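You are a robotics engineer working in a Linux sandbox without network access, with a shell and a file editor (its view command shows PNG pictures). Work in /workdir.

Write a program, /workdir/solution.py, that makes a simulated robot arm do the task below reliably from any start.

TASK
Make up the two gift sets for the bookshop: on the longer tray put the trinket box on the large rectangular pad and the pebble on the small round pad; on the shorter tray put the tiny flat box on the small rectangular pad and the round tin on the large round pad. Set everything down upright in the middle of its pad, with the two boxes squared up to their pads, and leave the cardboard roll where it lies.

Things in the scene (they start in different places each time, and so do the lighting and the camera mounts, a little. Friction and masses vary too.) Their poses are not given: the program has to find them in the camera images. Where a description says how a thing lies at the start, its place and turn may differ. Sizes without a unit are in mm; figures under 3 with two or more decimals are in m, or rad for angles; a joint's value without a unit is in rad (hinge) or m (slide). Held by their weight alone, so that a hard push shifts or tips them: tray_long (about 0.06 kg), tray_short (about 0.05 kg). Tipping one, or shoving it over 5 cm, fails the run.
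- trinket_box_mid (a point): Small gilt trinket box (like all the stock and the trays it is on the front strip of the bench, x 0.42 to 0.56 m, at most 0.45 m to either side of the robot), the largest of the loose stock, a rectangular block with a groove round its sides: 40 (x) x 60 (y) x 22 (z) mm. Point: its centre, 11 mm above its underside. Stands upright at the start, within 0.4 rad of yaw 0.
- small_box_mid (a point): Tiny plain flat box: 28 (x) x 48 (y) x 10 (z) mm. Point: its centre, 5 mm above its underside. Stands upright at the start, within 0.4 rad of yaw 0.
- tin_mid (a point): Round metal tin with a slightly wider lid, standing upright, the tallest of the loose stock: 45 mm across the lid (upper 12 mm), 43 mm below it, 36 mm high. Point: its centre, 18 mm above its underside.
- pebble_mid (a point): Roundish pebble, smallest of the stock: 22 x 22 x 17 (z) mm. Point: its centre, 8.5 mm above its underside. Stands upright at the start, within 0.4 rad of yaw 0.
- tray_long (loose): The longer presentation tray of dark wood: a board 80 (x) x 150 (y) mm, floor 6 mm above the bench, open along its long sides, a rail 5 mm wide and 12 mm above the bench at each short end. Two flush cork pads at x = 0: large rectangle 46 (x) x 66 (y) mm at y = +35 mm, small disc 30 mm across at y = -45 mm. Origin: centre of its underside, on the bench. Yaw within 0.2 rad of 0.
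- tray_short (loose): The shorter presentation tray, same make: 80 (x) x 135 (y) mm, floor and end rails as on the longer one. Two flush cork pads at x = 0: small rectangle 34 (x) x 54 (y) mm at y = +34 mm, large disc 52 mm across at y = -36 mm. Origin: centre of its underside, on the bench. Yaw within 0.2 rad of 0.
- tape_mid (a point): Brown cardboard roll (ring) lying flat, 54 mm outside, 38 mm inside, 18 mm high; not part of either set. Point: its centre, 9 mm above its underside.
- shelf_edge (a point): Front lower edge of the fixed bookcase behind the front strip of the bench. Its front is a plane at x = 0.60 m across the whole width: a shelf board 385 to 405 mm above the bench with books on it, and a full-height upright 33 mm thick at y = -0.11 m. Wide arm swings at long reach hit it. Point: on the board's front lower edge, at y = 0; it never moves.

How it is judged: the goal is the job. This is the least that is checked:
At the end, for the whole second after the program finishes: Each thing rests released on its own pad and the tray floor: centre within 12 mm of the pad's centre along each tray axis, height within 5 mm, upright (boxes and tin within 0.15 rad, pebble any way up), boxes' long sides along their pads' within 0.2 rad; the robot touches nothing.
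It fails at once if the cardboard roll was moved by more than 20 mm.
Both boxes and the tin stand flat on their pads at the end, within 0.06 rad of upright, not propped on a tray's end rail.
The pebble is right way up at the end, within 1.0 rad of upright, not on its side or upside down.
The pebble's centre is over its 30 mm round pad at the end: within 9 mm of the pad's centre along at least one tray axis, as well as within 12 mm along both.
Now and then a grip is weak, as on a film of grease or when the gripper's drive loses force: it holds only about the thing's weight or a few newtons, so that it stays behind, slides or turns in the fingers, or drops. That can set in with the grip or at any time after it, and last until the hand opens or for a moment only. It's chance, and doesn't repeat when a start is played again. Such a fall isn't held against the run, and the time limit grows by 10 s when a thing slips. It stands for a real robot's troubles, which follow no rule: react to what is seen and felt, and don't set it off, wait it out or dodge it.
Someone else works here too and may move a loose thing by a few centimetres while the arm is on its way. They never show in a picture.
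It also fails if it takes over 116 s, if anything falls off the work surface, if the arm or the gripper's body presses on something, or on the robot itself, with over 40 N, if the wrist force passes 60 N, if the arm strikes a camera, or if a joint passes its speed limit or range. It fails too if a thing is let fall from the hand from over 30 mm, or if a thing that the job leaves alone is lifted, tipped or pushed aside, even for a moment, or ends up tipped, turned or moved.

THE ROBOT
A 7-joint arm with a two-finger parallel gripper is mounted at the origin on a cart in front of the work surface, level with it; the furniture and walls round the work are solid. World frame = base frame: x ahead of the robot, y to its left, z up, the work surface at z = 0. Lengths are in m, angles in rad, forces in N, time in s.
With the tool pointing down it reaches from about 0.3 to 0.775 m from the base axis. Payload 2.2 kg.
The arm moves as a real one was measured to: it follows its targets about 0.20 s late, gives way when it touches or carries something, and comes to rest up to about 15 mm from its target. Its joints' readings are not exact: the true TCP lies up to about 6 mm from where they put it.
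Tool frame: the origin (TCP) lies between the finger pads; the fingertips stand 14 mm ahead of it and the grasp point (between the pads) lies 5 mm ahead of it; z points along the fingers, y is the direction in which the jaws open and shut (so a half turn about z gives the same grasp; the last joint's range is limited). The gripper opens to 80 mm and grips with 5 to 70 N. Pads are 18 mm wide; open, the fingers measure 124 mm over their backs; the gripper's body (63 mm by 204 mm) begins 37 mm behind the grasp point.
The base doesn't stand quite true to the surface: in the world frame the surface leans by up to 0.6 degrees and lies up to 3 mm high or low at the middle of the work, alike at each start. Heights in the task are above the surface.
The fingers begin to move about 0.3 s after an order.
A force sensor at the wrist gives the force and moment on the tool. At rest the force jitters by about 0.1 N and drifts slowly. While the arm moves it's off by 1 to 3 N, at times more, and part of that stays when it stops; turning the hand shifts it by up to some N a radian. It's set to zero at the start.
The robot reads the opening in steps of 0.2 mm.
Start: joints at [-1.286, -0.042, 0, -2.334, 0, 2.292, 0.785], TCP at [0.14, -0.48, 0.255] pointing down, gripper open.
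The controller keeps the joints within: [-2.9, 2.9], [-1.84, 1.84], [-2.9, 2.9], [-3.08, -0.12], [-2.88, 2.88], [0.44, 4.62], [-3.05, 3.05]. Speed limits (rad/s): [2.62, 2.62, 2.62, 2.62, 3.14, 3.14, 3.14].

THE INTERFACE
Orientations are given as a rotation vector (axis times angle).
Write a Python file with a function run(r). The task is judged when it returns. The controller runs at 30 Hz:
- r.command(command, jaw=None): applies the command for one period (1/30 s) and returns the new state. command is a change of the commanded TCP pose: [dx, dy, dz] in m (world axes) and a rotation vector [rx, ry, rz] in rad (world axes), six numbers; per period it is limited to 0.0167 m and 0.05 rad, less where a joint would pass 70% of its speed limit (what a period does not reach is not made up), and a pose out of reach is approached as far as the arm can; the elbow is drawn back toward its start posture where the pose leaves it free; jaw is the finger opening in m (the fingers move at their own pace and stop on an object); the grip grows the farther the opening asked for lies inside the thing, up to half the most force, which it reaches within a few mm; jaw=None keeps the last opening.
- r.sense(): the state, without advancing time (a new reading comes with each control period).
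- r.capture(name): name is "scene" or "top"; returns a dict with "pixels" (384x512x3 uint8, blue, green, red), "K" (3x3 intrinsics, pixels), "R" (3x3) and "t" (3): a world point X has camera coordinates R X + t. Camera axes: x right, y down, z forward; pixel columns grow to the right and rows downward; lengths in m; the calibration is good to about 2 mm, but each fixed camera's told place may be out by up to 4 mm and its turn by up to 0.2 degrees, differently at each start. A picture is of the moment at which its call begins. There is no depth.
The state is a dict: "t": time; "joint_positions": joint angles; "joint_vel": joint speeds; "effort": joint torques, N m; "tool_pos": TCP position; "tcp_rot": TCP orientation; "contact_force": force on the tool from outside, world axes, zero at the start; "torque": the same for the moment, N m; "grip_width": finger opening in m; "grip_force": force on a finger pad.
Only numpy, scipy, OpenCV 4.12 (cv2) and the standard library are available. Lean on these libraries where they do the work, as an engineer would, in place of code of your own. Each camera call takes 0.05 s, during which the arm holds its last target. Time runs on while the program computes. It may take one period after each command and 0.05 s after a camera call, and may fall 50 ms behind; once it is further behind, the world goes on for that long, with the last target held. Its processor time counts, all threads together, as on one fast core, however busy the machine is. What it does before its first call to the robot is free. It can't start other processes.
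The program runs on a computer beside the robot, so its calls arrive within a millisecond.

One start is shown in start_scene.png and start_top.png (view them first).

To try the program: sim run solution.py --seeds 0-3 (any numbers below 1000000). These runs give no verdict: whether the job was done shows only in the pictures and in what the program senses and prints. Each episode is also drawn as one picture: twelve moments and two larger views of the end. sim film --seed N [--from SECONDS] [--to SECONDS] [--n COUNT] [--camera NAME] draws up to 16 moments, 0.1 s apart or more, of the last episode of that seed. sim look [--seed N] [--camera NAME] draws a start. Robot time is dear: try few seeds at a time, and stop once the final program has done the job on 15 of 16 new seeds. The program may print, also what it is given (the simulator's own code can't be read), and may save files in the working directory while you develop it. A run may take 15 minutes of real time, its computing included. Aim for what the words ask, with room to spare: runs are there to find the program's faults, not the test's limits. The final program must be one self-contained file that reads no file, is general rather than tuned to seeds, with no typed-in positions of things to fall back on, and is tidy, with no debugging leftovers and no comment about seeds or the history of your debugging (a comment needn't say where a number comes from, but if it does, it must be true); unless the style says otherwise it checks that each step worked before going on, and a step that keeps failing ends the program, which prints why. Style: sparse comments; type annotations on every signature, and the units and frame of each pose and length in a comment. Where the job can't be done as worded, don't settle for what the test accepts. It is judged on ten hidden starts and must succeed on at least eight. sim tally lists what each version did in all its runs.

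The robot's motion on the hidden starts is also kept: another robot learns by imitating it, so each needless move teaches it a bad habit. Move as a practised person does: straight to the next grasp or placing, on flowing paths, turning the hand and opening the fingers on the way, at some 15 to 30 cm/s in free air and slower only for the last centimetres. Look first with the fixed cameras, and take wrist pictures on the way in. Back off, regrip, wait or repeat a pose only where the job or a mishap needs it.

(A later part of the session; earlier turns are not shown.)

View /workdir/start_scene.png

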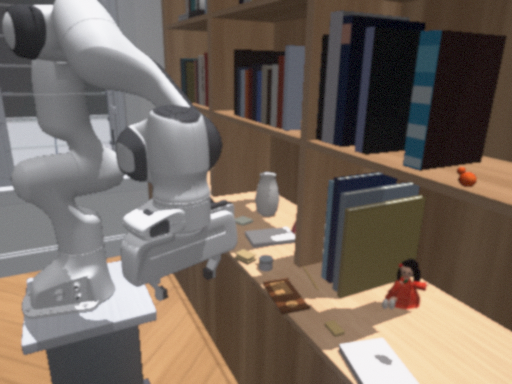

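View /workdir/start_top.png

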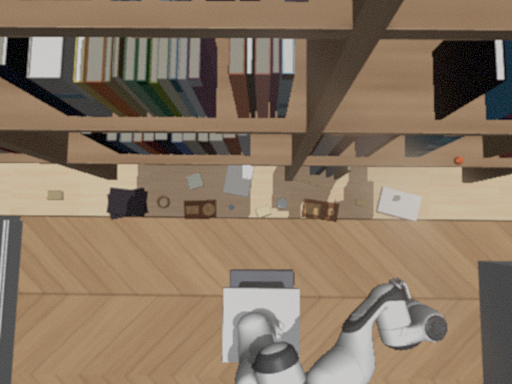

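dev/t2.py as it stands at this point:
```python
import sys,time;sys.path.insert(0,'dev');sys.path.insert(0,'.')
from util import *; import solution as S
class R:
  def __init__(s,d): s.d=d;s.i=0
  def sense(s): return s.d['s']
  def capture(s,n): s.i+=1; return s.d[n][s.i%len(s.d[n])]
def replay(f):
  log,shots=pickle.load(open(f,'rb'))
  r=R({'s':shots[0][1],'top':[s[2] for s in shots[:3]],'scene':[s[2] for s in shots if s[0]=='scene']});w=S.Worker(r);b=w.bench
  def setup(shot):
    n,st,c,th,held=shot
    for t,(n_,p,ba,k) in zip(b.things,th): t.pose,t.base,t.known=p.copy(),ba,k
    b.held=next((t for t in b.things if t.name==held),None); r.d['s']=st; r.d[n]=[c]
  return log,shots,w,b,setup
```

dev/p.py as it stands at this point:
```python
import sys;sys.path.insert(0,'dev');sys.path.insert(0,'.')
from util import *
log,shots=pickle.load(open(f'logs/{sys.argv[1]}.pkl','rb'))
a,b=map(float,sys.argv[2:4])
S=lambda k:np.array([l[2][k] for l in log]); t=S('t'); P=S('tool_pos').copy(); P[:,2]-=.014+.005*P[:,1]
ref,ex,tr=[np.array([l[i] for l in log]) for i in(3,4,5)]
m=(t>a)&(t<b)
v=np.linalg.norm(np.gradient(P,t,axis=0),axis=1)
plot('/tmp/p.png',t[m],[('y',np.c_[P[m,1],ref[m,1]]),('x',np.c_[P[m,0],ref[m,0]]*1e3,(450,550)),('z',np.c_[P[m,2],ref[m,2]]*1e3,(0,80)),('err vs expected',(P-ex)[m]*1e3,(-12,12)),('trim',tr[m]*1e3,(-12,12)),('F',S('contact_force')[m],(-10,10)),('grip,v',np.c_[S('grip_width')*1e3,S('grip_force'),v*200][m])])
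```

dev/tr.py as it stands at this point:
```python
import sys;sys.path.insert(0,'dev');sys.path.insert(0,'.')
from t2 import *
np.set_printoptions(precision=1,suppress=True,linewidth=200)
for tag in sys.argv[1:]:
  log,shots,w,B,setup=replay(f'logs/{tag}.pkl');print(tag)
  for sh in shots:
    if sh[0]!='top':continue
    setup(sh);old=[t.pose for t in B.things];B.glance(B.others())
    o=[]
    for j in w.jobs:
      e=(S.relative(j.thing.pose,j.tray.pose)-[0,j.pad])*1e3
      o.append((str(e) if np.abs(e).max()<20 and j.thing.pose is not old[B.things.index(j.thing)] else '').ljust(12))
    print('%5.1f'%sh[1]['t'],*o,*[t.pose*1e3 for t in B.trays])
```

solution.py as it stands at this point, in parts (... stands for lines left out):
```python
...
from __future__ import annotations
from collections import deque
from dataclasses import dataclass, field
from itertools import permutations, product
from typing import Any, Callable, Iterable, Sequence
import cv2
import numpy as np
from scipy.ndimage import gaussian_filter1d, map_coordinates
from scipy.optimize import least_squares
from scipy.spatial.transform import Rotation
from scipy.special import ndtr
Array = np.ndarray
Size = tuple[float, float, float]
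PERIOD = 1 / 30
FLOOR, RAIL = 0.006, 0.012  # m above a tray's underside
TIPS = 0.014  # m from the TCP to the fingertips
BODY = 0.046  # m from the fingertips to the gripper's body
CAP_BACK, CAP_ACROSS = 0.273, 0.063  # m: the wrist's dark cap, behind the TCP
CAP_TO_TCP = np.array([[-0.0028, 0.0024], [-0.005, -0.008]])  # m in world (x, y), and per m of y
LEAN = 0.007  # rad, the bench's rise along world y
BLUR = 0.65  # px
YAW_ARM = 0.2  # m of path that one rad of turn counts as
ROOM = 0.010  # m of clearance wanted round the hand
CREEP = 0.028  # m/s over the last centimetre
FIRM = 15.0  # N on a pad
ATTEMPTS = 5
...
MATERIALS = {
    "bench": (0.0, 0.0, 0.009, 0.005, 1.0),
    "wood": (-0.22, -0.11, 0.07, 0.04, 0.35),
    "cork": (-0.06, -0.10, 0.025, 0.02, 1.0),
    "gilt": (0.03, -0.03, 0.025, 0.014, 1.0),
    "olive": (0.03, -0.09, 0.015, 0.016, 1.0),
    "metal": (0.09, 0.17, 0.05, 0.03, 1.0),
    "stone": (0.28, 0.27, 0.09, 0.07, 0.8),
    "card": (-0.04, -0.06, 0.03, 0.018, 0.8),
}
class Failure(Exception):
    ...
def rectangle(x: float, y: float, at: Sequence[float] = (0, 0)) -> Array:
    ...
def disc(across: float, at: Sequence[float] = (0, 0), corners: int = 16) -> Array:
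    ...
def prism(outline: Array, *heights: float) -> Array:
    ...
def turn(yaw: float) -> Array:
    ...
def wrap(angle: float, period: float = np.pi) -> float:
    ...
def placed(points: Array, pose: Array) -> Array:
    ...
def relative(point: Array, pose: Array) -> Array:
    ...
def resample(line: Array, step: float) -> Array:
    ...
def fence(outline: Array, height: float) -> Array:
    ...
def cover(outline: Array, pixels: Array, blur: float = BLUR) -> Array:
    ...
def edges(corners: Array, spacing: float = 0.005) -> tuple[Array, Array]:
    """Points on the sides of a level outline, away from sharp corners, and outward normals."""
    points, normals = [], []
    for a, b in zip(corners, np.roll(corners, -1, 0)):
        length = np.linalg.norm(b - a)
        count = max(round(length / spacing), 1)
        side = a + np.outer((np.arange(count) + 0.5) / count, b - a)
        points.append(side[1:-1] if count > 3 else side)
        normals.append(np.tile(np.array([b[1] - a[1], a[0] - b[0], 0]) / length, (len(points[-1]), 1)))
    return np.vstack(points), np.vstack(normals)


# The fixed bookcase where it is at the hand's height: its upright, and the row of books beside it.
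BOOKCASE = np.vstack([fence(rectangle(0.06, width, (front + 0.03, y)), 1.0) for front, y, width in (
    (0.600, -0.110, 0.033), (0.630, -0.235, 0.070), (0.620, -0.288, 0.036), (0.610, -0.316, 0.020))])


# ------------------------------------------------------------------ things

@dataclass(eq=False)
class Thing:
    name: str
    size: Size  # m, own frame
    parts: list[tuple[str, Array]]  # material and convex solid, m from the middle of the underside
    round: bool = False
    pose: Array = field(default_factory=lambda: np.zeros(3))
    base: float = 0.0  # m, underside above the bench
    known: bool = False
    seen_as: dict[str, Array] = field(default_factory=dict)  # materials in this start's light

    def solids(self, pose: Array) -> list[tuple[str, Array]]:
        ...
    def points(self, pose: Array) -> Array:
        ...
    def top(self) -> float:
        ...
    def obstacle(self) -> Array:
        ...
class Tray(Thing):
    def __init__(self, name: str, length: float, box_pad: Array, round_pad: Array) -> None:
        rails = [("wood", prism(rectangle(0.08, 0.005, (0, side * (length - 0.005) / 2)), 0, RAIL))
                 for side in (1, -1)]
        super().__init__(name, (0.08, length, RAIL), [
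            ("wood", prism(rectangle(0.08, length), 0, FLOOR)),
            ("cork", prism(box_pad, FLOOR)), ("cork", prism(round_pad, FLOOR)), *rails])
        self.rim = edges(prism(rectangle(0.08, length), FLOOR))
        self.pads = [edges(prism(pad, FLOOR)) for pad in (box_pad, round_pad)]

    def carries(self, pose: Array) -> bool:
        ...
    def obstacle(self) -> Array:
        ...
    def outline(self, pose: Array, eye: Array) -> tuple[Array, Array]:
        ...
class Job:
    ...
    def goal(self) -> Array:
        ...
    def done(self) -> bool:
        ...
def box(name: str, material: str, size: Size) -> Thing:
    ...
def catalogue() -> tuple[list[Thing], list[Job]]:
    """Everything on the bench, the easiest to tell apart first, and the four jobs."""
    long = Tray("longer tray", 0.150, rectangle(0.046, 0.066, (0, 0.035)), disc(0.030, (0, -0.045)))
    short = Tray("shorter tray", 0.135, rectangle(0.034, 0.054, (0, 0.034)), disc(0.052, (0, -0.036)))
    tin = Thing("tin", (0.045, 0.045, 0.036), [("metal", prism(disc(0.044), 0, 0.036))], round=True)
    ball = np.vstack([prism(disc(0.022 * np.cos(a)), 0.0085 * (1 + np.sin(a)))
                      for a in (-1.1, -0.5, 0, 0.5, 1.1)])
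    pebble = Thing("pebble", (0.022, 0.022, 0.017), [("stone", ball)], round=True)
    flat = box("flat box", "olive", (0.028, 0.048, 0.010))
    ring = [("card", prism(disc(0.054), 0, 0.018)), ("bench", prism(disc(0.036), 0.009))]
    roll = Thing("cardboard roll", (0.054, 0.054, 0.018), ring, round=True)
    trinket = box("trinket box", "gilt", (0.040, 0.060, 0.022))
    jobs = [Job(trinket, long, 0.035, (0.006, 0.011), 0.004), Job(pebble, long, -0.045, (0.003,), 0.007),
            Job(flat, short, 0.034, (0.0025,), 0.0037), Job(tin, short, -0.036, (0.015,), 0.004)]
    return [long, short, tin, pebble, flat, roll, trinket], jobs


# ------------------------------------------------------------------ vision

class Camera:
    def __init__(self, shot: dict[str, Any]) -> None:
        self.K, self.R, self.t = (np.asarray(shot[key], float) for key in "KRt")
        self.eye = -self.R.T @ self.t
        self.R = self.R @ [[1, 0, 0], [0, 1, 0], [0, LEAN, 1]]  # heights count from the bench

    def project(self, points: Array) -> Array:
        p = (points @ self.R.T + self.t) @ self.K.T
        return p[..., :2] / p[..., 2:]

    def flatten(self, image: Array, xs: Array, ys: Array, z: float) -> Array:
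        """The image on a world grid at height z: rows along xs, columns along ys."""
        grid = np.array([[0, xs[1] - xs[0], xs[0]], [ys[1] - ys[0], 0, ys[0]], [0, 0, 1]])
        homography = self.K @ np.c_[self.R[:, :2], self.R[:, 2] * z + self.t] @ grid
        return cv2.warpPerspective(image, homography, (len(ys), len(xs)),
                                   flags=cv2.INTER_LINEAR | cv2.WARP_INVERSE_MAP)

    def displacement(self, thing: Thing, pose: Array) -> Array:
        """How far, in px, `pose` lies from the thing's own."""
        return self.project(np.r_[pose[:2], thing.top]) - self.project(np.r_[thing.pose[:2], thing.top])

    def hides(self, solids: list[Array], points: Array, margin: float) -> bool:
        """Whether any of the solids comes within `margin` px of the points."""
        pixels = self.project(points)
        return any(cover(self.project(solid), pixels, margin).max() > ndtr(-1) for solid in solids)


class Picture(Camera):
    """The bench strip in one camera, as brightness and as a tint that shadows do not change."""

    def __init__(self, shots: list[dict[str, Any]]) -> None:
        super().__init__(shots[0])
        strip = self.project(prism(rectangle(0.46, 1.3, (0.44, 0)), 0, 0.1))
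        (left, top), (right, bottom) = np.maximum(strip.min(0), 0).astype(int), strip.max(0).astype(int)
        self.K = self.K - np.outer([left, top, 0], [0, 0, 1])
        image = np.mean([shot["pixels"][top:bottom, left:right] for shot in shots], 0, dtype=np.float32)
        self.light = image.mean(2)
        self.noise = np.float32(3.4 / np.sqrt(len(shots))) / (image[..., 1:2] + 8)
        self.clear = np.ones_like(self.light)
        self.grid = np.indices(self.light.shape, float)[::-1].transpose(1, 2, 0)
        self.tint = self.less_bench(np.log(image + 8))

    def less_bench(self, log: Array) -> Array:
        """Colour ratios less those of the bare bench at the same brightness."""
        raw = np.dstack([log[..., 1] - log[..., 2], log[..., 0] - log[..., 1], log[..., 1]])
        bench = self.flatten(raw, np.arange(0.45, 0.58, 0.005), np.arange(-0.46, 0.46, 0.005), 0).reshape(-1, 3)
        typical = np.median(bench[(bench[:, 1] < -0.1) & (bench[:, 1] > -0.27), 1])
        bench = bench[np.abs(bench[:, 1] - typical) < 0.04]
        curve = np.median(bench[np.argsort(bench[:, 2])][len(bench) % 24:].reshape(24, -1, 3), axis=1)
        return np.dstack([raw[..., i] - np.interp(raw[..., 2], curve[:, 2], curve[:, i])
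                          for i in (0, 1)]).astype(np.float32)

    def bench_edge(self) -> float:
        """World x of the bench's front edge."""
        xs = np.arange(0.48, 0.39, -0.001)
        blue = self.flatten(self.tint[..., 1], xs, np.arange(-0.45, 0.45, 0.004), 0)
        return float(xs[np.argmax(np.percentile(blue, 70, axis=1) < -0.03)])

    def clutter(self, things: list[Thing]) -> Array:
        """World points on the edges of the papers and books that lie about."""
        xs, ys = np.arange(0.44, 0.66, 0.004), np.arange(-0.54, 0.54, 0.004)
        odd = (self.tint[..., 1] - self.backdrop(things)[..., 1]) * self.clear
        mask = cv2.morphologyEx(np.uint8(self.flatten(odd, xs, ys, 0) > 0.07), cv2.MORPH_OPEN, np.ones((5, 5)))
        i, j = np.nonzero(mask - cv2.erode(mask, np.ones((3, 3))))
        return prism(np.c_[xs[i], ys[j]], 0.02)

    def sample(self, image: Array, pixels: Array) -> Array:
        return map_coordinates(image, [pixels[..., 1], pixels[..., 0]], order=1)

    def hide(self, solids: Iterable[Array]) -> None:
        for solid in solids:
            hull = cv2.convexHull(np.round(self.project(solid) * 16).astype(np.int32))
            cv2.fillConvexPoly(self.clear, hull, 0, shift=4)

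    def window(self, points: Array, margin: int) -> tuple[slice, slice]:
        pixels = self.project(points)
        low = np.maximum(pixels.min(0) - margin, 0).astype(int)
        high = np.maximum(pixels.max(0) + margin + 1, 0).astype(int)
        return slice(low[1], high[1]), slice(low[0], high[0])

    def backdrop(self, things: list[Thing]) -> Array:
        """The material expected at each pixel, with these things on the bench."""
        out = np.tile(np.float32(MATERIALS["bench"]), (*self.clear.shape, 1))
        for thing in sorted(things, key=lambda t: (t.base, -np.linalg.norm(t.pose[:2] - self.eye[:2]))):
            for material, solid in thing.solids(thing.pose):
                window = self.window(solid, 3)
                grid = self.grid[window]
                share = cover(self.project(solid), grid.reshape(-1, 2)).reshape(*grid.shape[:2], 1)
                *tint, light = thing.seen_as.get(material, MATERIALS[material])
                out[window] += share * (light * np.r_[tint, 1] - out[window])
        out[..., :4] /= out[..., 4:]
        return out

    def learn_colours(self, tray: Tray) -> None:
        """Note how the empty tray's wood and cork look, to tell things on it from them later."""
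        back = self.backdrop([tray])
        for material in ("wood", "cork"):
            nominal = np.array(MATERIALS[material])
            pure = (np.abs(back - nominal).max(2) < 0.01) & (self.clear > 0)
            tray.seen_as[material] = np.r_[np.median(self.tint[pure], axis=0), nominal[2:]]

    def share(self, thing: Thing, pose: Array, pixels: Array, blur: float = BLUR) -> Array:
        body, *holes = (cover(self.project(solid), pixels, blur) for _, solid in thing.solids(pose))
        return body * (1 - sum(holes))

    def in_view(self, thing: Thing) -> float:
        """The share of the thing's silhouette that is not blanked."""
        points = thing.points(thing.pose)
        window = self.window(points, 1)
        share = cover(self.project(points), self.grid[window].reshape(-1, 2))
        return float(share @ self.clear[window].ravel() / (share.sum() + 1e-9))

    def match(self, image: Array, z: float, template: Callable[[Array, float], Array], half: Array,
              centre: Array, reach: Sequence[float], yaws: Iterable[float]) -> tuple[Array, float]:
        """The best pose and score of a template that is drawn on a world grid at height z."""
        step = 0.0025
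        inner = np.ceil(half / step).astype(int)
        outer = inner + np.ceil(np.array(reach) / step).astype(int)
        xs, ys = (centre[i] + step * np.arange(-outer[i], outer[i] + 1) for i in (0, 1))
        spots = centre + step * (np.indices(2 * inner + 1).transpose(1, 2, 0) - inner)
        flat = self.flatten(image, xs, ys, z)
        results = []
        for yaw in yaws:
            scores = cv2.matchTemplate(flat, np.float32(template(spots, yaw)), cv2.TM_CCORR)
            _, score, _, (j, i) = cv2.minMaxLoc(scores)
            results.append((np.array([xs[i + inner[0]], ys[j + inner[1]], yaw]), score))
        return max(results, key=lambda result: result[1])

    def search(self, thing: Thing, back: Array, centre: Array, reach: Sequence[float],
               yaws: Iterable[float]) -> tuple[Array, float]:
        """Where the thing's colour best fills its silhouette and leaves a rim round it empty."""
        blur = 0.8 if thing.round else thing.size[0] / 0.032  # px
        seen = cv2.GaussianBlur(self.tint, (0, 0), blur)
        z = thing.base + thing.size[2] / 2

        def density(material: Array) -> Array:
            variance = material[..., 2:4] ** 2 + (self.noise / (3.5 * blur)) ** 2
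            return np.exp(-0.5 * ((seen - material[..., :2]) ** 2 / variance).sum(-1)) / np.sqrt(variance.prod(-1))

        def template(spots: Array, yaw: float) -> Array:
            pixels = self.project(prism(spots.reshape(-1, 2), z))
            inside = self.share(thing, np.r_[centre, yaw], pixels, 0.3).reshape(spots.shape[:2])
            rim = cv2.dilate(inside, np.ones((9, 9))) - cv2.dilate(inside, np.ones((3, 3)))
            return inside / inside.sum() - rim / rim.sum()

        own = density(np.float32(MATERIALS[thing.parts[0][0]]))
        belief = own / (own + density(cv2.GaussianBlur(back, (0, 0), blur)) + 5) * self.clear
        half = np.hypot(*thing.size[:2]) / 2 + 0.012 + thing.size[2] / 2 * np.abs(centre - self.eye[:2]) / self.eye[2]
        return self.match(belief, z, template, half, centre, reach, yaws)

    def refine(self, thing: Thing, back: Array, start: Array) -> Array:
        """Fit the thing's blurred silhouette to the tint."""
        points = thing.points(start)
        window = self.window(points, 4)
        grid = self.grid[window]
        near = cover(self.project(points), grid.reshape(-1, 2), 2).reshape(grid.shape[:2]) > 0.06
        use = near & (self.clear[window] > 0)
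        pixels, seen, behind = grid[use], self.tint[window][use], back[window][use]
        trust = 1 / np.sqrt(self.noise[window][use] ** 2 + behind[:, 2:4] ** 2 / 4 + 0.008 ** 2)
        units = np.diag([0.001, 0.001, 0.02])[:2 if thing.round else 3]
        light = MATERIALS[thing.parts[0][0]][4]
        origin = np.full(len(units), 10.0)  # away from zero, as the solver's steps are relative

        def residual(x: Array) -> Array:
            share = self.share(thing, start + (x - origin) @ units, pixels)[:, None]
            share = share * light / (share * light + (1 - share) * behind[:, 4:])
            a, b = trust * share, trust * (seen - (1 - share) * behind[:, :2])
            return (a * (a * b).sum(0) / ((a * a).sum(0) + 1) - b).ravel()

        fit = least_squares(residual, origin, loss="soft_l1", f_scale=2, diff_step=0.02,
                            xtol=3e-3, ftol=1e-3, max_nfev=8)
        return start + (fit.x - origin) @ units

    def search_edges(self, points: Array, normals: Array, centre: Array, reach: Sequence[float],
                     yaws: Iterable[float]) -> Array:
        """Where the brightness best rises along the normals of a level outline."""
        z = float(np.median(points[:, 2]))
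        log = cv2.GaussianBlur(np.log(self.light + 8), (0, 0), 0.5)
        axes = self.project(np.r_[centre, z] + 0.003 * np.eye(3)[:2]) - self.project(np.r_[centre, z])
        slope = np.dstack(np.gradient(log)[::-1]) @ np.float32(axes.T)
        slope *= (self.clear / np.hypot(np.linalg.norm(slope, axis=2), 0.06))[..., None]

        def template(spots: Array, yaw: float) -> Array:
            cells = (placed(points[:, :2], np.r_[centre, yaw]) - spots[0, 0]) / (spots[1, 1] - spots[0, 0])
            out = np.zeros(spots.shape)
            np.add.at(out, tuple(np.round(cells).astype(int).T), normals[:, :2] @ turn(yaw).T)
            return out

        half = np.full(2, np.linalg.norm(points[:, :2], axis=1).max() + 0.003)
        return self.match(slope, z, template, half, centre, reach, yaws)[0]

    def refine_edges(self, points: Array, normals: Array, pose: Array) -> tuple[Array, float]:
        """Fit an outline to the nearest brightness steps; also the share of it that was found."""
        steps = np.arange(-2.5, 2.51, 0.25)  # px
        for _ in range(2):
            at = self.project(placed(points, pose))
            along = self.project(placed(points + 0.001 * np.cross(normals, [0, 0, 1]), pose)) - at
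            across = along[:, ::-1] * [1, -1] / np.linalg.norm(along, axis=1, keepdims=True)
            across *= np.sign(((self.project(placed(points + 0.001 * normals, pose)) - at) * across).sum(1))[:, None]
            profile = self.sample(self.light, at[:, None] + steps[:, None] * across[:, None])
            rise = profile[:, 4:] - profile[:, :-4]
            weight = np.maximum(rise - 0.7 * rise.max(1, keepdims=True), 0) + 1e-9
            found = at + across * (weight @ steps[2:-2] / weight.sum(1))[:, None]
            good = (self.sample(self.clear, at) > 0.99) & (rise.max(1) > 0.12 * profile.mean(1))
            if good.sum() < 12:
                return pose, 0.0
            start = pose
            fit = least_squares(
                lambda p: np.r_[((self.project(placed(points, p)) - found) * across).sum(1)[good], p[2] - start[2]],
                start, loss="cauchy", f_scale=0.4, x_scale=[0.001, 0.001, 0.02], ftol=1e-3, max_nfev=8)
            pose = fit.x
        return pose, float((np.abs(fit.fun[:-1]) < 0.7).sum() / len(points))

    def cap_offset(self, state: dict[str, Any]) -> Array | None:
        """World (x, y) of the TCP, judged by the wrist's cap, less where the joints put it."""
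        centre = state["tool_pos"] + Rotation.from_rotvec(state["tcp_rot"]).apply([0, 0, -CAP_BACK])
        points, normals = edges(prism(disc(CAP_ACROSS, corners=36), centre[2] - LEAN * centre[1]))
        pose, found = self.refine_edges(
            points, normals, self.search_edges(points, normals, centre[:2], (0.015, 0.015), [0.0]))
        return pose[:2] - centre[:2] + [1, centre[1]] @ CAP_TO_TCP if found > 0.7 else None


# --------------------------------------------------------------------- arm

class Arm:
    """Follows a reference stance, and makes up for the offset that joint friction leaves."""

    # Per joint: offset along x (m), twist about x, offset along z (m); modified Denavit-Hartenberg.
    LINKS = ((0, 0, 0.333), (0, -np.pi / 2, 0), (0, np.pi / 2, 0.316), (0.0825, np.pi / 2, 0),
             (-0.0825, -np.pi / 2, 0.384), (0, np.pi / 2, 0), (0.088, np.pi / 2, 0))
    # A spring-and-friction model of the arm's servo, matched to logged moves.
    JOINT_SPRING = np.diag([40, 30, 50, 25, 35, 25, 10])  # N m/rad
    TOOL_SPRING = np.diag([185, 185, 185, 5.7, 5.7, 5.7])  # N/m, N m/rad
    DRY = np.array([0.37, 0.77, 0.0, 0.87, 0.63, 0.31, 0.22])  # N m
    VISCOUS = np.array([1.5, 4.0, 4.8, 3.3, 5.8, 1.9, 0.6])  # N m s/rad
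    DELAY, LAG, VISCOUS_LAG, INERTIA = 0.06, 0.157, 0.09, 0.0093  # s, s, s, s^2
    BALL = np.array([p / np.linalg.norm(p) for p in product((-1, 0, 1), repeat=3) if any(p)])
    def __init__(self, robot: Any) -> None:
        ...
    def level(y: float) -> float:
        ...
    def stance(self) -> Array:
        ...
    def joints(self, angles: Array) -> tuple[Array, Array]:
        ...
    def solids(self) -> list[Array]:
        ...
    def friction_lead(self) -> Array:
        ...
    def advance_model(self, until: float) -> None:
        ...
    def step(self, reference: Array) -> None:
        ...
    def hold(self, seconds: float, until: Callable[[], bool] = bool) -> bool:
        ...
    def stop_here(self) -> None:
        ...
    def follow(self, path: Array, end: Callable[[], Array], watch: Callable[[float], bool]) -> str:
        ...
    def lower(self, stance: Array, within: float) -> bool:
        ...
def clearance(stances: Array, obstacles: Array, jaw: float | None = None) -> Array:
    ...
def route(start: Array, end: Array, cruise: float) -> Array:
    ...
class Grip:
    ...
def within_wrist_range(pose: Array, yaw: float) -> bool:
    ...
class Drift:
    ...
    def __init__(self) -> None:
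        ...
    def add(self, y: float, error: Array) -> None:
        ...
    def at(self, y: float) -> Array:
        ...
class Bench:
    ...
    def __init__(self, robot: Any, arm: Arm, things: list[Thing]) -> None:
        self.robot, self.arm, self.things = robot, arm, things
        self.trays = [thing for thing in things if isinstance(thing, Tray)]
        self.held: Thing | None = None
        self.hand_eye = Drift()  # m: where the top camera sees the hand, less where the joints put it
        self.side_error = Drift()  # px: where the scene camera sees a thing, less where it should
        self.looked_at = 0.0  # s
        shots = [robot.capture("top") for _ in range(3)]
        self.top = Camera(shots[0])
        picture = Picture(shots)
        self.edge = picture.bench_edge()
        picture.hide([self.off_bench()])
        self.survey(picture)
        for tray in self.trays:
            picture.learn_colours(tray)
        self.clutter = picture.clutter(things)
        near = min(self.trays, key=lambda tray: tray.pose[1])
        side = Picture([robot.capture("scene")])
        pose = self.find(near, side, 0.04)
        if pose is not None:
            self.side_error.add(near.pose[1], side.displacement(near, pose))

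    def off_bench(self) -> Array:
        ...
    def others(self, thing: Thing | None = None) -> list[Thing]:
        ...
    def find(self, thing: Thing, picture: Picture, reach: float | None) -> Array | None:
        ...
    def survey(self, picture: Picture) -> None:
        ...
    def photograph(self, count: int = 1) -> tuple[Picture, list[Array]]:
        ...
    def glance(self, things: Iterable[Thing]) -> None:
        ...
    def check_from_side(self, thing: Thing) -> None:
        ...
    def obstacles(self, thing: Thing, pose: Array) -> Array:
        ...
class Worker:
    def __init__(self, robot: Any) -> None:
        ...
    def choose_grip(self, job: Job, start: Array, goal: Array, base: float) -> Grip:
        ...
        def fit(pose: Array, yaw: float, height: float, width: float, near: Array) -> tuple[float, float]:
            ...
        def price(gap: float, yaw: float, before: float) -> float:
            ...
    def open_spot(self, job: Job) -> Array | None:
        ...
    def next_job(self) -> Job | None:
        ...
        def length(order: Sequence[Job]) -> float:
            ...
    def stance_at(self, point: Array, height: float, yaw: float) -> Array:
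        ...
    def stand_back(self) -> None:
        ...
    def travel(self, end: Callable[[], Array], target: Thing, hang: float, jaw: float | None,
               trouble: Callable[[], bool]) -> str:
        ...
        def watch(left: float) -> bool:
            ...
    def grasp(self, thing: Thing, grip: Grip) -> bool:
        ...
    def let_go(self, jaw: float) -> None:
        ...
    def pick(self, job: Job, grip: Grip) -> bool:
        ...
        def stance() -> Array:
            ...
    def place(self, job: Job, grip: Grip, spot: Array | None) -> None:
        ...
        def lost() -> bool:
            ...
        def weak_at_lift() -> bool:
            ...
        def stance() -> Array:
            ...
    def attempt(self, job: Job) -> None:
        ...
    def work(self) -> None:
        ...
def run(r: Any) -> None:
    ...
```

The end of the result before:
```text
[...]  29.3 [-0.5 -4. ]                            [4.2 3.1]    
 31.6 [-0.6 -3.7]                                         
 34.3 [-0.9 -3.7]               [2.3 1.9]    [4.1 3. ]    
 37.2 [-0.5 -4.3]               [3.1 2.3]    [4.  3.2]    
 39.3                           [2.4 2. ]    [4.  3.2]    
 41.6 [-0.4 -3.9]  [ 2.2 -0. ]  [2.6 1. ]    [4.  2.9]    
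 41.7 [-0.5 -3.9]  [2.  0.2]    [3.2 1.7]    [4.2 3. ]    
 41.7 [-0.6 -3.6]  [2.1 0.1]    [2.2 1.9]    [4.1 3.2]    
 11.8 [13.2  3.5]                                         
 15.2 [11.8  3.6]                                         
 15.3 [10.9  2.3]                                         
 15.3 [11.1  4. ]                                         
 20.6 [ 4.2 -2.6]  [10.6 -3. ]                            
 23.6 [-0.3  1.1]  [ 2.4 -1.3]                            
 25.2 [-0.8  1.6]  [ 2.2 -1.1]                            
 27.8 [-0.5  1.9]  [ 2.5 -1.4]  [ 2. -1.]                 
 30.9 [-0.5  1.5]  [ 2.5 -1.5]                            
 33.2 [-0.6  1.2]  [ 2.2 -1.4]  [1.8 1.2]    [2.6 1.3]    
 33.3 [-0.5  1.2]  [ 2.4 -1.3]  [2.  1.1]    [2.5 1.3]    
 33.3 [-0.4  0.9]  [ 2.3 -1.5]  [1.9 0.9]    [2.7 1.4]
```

```bash
cd /workdir; cat > dev/dd.py <<'E'
import sys;sys.path.insert(0,'dev');sys.path.insert(0,'.')
from t2 import *
np.set_printoptions(precision=0,suppress=True,linewidth=220)
log,shots,w,B,setup=replay('logs/003497d3.pkl')
tops=[s for s in shots if s[0]=='top'];tr=B.trays[1];fl=B.things[4];print(tr.seen_as)
ys=np.arange(-.004,.076,.003)
print('y  ',ys*1e3)
for name,sel in (('start',tops[:3]),('first',[s for s in tops if 23<s[1]['t']<34]),('second',tops[-3:])):
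  setup(sel[-1]) if name!='start' else 0
  pic=S.Picture([s[2] for s in sel]);print(name,tr.pose*1e3)
  P=lambda x:pic.project(S.placed(np.c_[ys*0+x,ys,ys*0+.01],tr.pose))
  for n,im,k in(('a',pic.tint[...,0],100),('b',pic.tint[...,1],100),('L',pic.light,1)): print(n,'  ',np.mean([pic.sample(im,P(x)) for x in(-.003,.002,.007)],0)*k)
  if name!='start':
    bk=pic.backdrop(B.others(fl));print('back',pic.sample(bk[...,0],P(0))*100)
    p,s=pic.search(fl,bk,fl.pose[:2],(.06,.06),fl.pose[2]+np.arange(-3,4)*.2);print(S.relative(p,tr.pose)*1e3,s)
    for d in(28,31,34,37,40): print((S.relative(pic.refine(fl,bk,np.r_[S.placed(np.array([.002,d/1e3]),tr.pose),tr.pose[2]]),tr.pose)*1e3).round(1).tolist())
E
python3 dev/dd.py; python3 dev/p.py 0081676e 4 12
```

View /tmp/p.png

```text
{'wood': array([-0., -0.,  0.,  0.,  0.]), 'cork': array([-0., -0.,  0.,  0.,  1.])}
y   [-4. -1.  2.  5.  8. 11. 14. 17. 20. 23. 26. 29. 32. 35. 38. 41. 44. 47. 50. 53. 56. 59. 62. 65. 68. 71. 74.]
start [ 485. -263.  142.]
a    [-17. -19. -15.  -8.  -4.  -3.  -3.  -3.  -3.  -2.  -2.  -3.  -3.  -3.  -3.  -3.  -2.  -2.  -2.  -2.  -3.  -4.  -7.  -6.  -2.  -0.  -0.]
b    [-10.  -8.  -9. -11. -12. -12. -12. -11. -11. -12. -12. -12. -12. -12. -12. -11. -12. -11. -11. -11. -12. -12. -11.  -6.  -1.   0.   0.]
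L    [ 69.  65.  75.  97. 119. 133. 137. 137. 138. 138. 138. 138. 140. 143. 144. 142. 134. 128. 126. 126. 122. 110.  93.  90. 107. 134. 148.]
first [ 486. -264.  156.]
a    [-16. -19. -16. -10.  -4.   0.   2.   2.   2.   1.   1.   1.   1.   1.   1.   1.   1.   1.   1.   2.   1.  -2.  -5.  -7.  -5.  -4.  -1.]
b    [-11. -13. -15. -15. -14. -11. -11. -11. -11. -11. -11. -11. -11. -11. -11. -11. -11. -11. -11. -11. -11. -13. -13. -10.  -6.  -4.  -2.]
L    [ 59.  62.  69.  88. 115. 139. 152. 158. 159. 159. 159. 159. 159. 159. 159. 159. 159. 160. 159. 153. 138. 114.  92.  82.  98. 125. 145.]
back [-16. -18. -17. -13.  -6.  -4.  -3.  -3.  -3.  -3.  -3.  -3.  -3.  -3.  -3.  -3.  -3.  -3.  -3.  -3.  -3.  -6. -11. -16. -11.  -5.  -1.]
[ 2. 36.] 0.4046226739883423
[3.1, 36.1]
[3.2, 37.3]
[3.2, 37.4]
[3.1, 38.1]
[3.2, 39.5]
second [ 485. -264.  151.]
a    [-14.  -9.  -1.   3.   3.   3.   3.   3.   3.   3.   3.   3.   3.   3.   3.   3.   3.   3.   3.   2.  -1.  -3.  -5.  -6.  -3.  -0.   0.]
b    [ -5. -10.  -9.  -9.  -8.  -8.  -8.  -8.  -8.  -8.  -8.  -8.  -8.  -8.  -8.  -8.  -8.  -8.  -8.  -9. -10. -10. -10.  -7.  -2.  -1.  -0.]
L    [ 63.  75. 105. 133. 152. 160. 161. 160. 160. 160. 160. 160. 160. 160. 161. 161. 160. 154. 140. 127. 118. 112.  98.  88.  99. 125. 145.]
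back [-16. -18. -17. -13.  -6.  -4.  -3.  -3.  -3.  -3.  -3.  -3.  -3.  -3.  -3.  -3.  -3.  -3.  -3.  -3.  -3.  -6. -11. -16. -11.  -5.  -1.]
[ 1. 30.] 0.8587285280227661
[2.5, 27.7]
[2.4, 27.7]
[2.5, 27.8]
[2.5, 27.8]
[2.5, 28.3]
```

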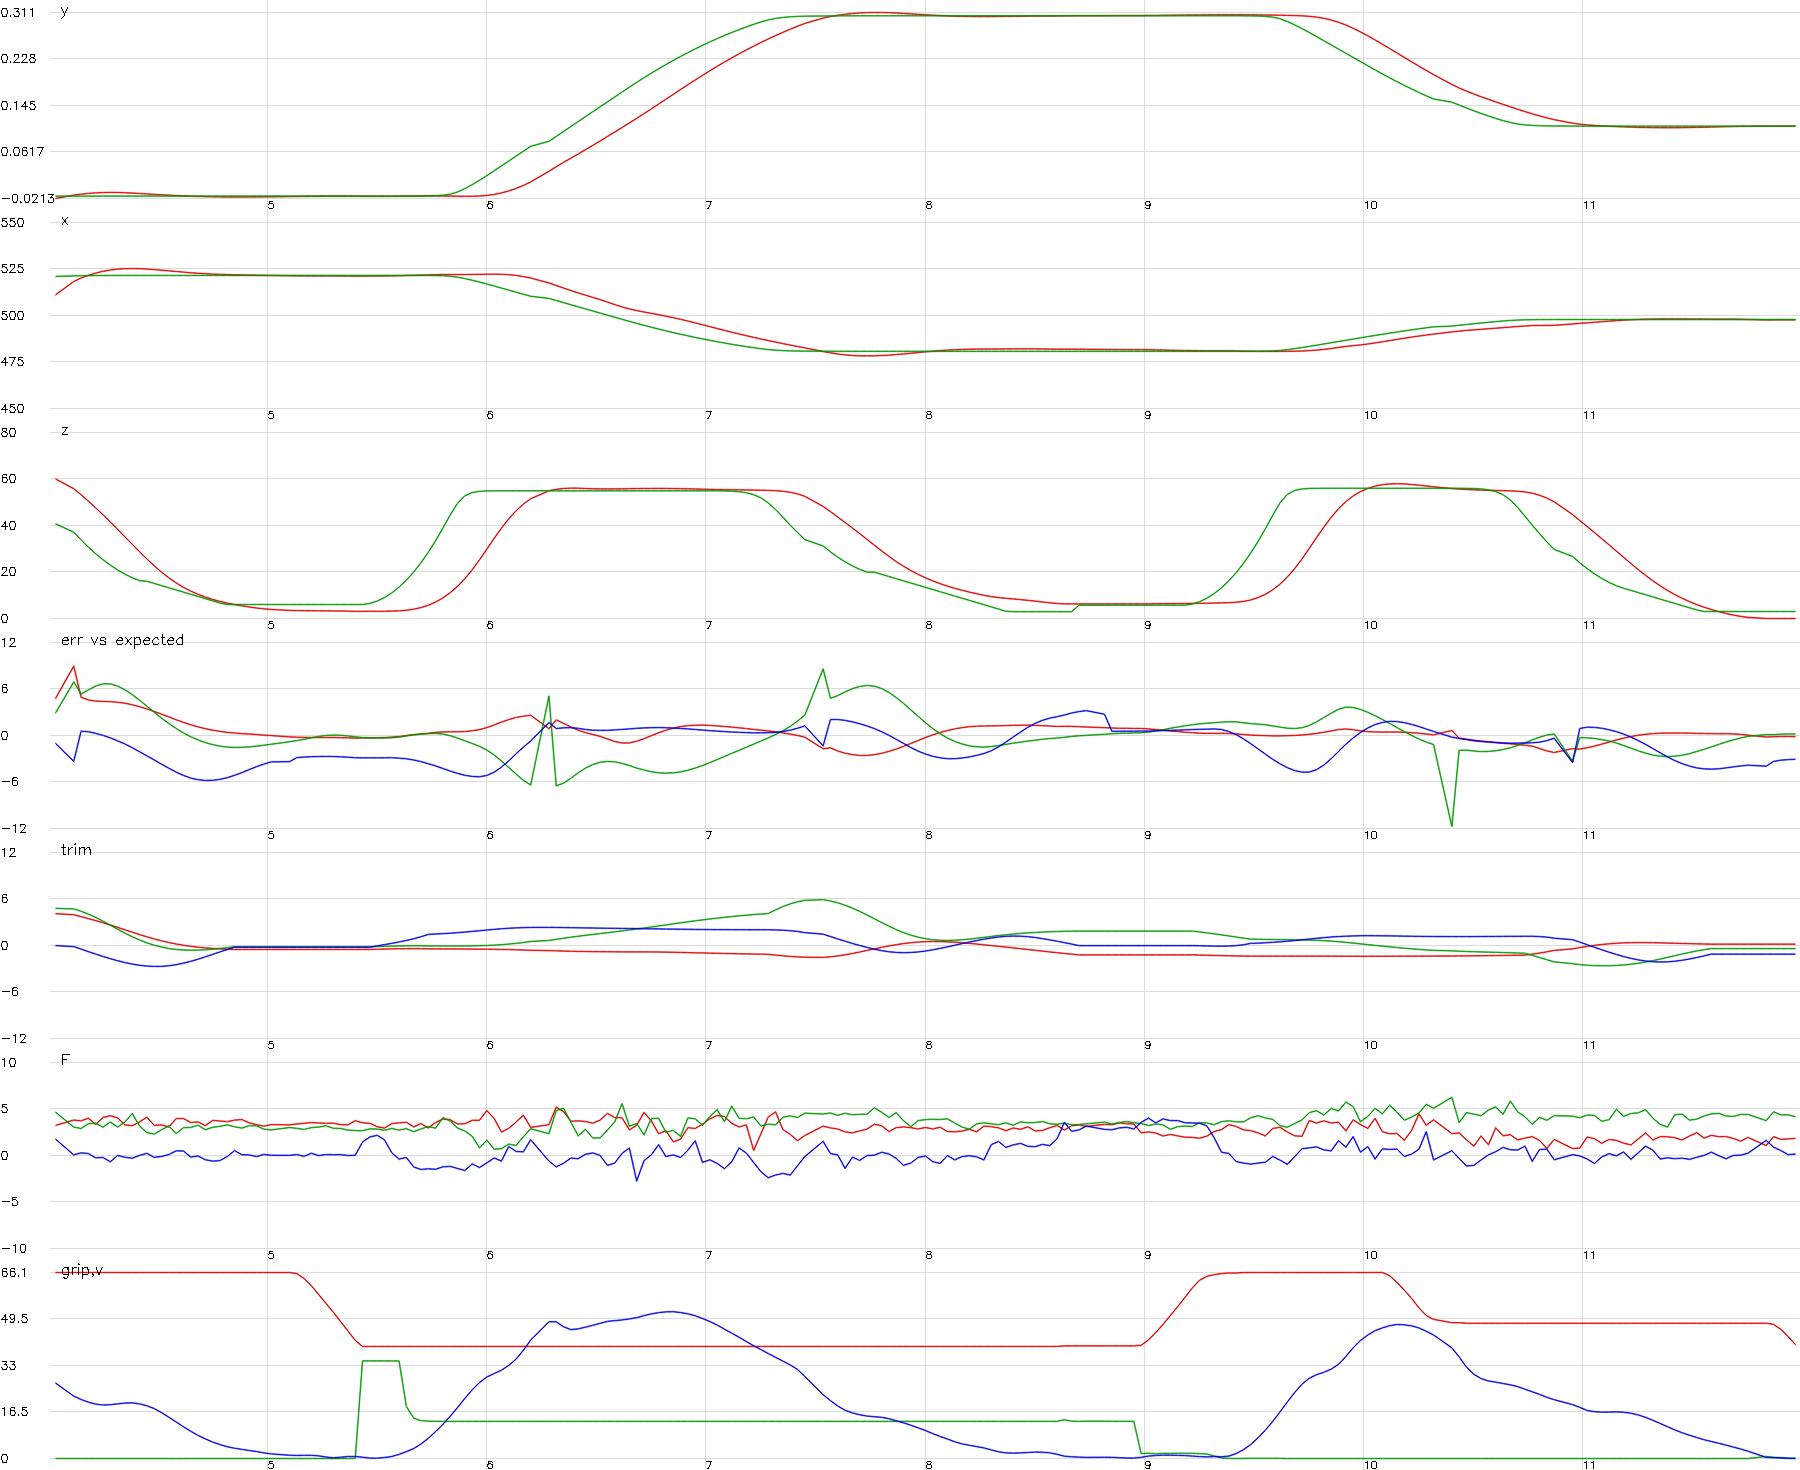

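```bash
cd /workdir; python3 - <<'E'
s=open('/workdir/solution.py').read()
def rep(a,b):
    global s
    assert a in s,a
    s=s.replace(a,b)
def between(a,b,new):
    global s
    i=s.index(a);j=s.index(b,i);s=s[:i]+new+s[j:]
rep("    seen_as: dict[str, Array] = field(default_factory=dict)  # materials in this start's light\n","")
rep("thing.seen_as.get(material, MATERIALS[material])","MATERIALS[material]")
between("    def learn_colours","    def share(self","")
rep("        for tray in self.trays:\n            picture.learn_colours(tray)\n","        for tray in self.trays:\n            tray.empty = picture, tray.pose\n")
rep("        self.rim = edges(","        self.empty: tuple[Picture, Array] | None = None  # a picture of it bare, and its pose there\n        self.rim = edges(")
between("    def flatten(self","    def displacement",'''    def plane(self, z: float, frame: Array) -> Array:
        """The homography to px from level coordinates at height z; `frame` takes those to world (x, y, 1)."""
        return self.K @ np.c_[self.R[:, :2], self.R[:, 2] * z + self.t] @ frame

    def flatten(self, image: Array, xs: Array, ys: Array, z: float) -> Array:
        """The image on a world grid at height z: rows along xs, columns along ys."""
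        grid = np.array([[0, xs[1] - xs[0], xs[0]], [ys[1] - ys[0], 0, ys[0]], [0, 0, 1]])
        return cv2.warpPerspective(image, self.plane(z, grid), (len(ys), len(xs)),
                                   flags=cv2.INTER_LINEAR | cv2.WARP_INVERSE_MAP)

''')
between("        out = np.tile(np.float32(MATERIALS","    def share(self",'''        out = np.tile(np.float32(MATERIALS["bench"]), (*self.clear.shape, 1))
        for thing in sorted(things, key=lambda t: (t.base, -np.linalg.norm(t.pose[:2] - self.eye[:2]))):
            for material, solid in thing.solids(thing.pose):
                window = self.window(solid, 3)
                grid = self.grid[window]
                share = cover(self.project(solid), grid.reshape(-1, 2)).reshape(*grid.shape[:2], 1)
                *tint, light = MATERIALS[material]
                out[window] += share * (light * np.r_[tint, 1] - out[window])
            if isinstance(thing, Tray) and thing.empty and np.allclose(thing.empty[0].eye, self.eye):
                self.paste_empty(thing, out)
        out[..., :4] /= out[..., 4:]
        return out

    def paste_empty(self, tray: Tray, out: Array) -> None:
        """Put the bare tray's photographed tint, times its brightness, where the tray is now."""
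        photo, pose = tray.empty
        then, now = (np.vstack([np.c_[turn(p[2]), p[:2]], [0, 0, 1]]) for p in (pose, tray.pose))
        window = self.window(tray.points(tray.pose), 2)
        grid = self.grid[window]
        source = cv2.perspectiveTransform(grid, photo.plane(FLOOR, then) @ np.linalg.inv(self.plane(FLOOR, now)))
        tint = cv2.remap(photo.tint, np.float32(source), None, cv2.INTER_LINEAR)
        on = cover(self.project(tray.points(tray.pose)), grid.reshape(-1, 2)).reshape(grid.shape[:2]) > 0.05
        out[window][on, :2] = tint[on] * out[window][on, 4:]

''')
rep("DELAY, LAG, VISCOUS_LAG, INERTIA = 0.06, 0.157, 0.09, 0.0093","DELAY, LAG, VISCOUS_LAG, INERTIA = 0.105, 0.159, 0.09, 0.0118")
rep("np.array([0.37, 0.77, 0.0, 0.87, 0.63, 0.31, 0.22])","np.array([0.37, 0.77, 0.0, 0.85, 0.63, 0.25, 0.22])")
open('/workdir/solution.py','w').write(s)
E
python3 dev/tr.py 003497d3 001af6e9 00fe67fb 0081676e | cut -c1-58 | grep '\['
```

```text
 11.8                                        [2.8 1.4]    
 13.9                                        [2.8 1.5]    
 17.1                                        [2.8 1.4]    
 21.3                           [ 1.5 -0.2]  [2.7 1.5]    
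 23.1                           [1.8 1.4]    [1.6 2.3]    
 25.7                           [1.6 0.9]    [1.7 2.2]    
 26.8                           [1.2 0.9]    [1.6 2.2]    
 28.4              [1.7 4.4]    [2.9 1.4]    [1.8 2.3]    
 31.1              [1.7 4.3]    [1.5 1.4]    [1.5 2.2]    
 33.6 [ 2.2 -2.7]  [1.7 4.2]    [1.7 1.4]    [1.8 2.3]    
 35.2 [ 1.5 -2.1]  [1.6 3.9]                              
 37.3 [ 1.8 -2.4]  [1.4 3.9]                              
 39.5 [ 1.9 -2.3]  [1.7 3.9]    [ 2.2 -6.4]  [1.4 2.2]    
 39.6 [ 1.7 -2.1]  [1.8 4.1]    [ 1.8 -6.7]  [1.7 2.1]    
 39.6 [ 2.  -2.2]  [1.8 4.2]    [ 2.1 -6.5]  [1.4 2.2]    
 10.1                           [-3.5 -0.7]               
 11.2                           [-3.7 -0.3]               
 13.5                           [-3.4 -0.5]               
 16.1 [-0.4 -3.7]               [-4.2 -1. ]               
 19.2                           [-3.4 -0. ]               
 20.5                           [-3.4 -0.4]               
 21.9 [-0.5 -3.3]  [ 2. -1.]    [-3.7 -0.9]               
 23.4 [-0.5 -2.4]  [ 1.9 -0.5]  [-3.3 -0.3]               
 25.3 [-0.6 -2.8]  [ 1.9 -0.5]                            
 27.7 [-0.6 -2.5]  [ 2.  -0.1]                            
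 30.0 [-0.5 -3. ]  [ 1.6 -0.6]                            
 32.2 [-0.4 -3. ]  [ 2.  -0.8]  [ 5.8 -3.2]  [4.1 2. ]    
 32.3 [-0.8 -2.9]  [ 2.1 -0.5]  [ 6.  -3.7]  [4. 2.]      
 32.3 [-0.6 -2.7]  [ 1.9 -0.5]  [ 5.7 -3.7]  [4. 2.]      
 12.9                                        [4.1 3.5]    
 13.0                                        [4.1 3.2]    
 13.0                                        [3.9 3.2]    
 13.9                                        [4.1 3.5]    
 15.9                                        [4.1 3.4]    
 17.6                                        [3.9 3.4]    
 19.2                                        [3.9 3.2]    
 22.4                                        [3.9 3.4]    
 24.6                                        [4.2 3.2]    
 27.8                                        [3.9 3.6]    
 29.3 [-0.7 -3.7]                            [4.1 3.2]    
 31.6 [-0.7 -3.6]                                         
 34.3 [-1.  -3.4]               [ 1.8 -1.3]  [4.1 3. ]    
 37.2 [-0.7 -4.1]               [ 2.3 -1.4]  [3.9 3.2]    
 39.3                           [ 1.8 -1. ]  [4.  3.3]    
 41.6 [-0.6 -3.9]  [2.1 0. ]    [ 2.  -1.9]  [3.9 2.9]    
 41.7 [-0.6 -3.8]  [2.  0.3]    [ 2.5 -0.9]  [4.1 3. ]    
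 41.7 [-0.7 -3.4]  [2.1 0.1]    [ 1.7 -1.1]  [4.  3.2]    
 11.8 [13.  2.]                                           
 15.2 [11.8  3.6]                                         
 15.3 [10.9  2.3]                                         
 15.3 [11.1  4. ]                                         
 20.6 [ 4.1 -3.7]  [10.6 -3.1]                            
 23.6 [-0.9 -0.8]  [ 2.3 -1.4]                            
 25.2 [-1.3 -0.6]  [ 2.1 -1.2]                            
 27.8 [-1.  -0.7]  [ 2.3 -1.5]  [ 1.5 -1.5]               
 30.9 [-1.1 -0.9]  [ 2.4 -1.5]                            
 33.2 [-1.1 -0.8]  [ 2.1 -1.5]  [ 1.3 -0.1]  [2.6 1.8]    
 33.3 [-1.  -0.7]  [ 2.3 -1.4]  [ 1.5 -0.2]  [2.4 1.8]    
 33.3 [-1.  -0.9]  [ 2.2 -1.5]  [ 1.4 -0.3]  [2.7 1.9]
```

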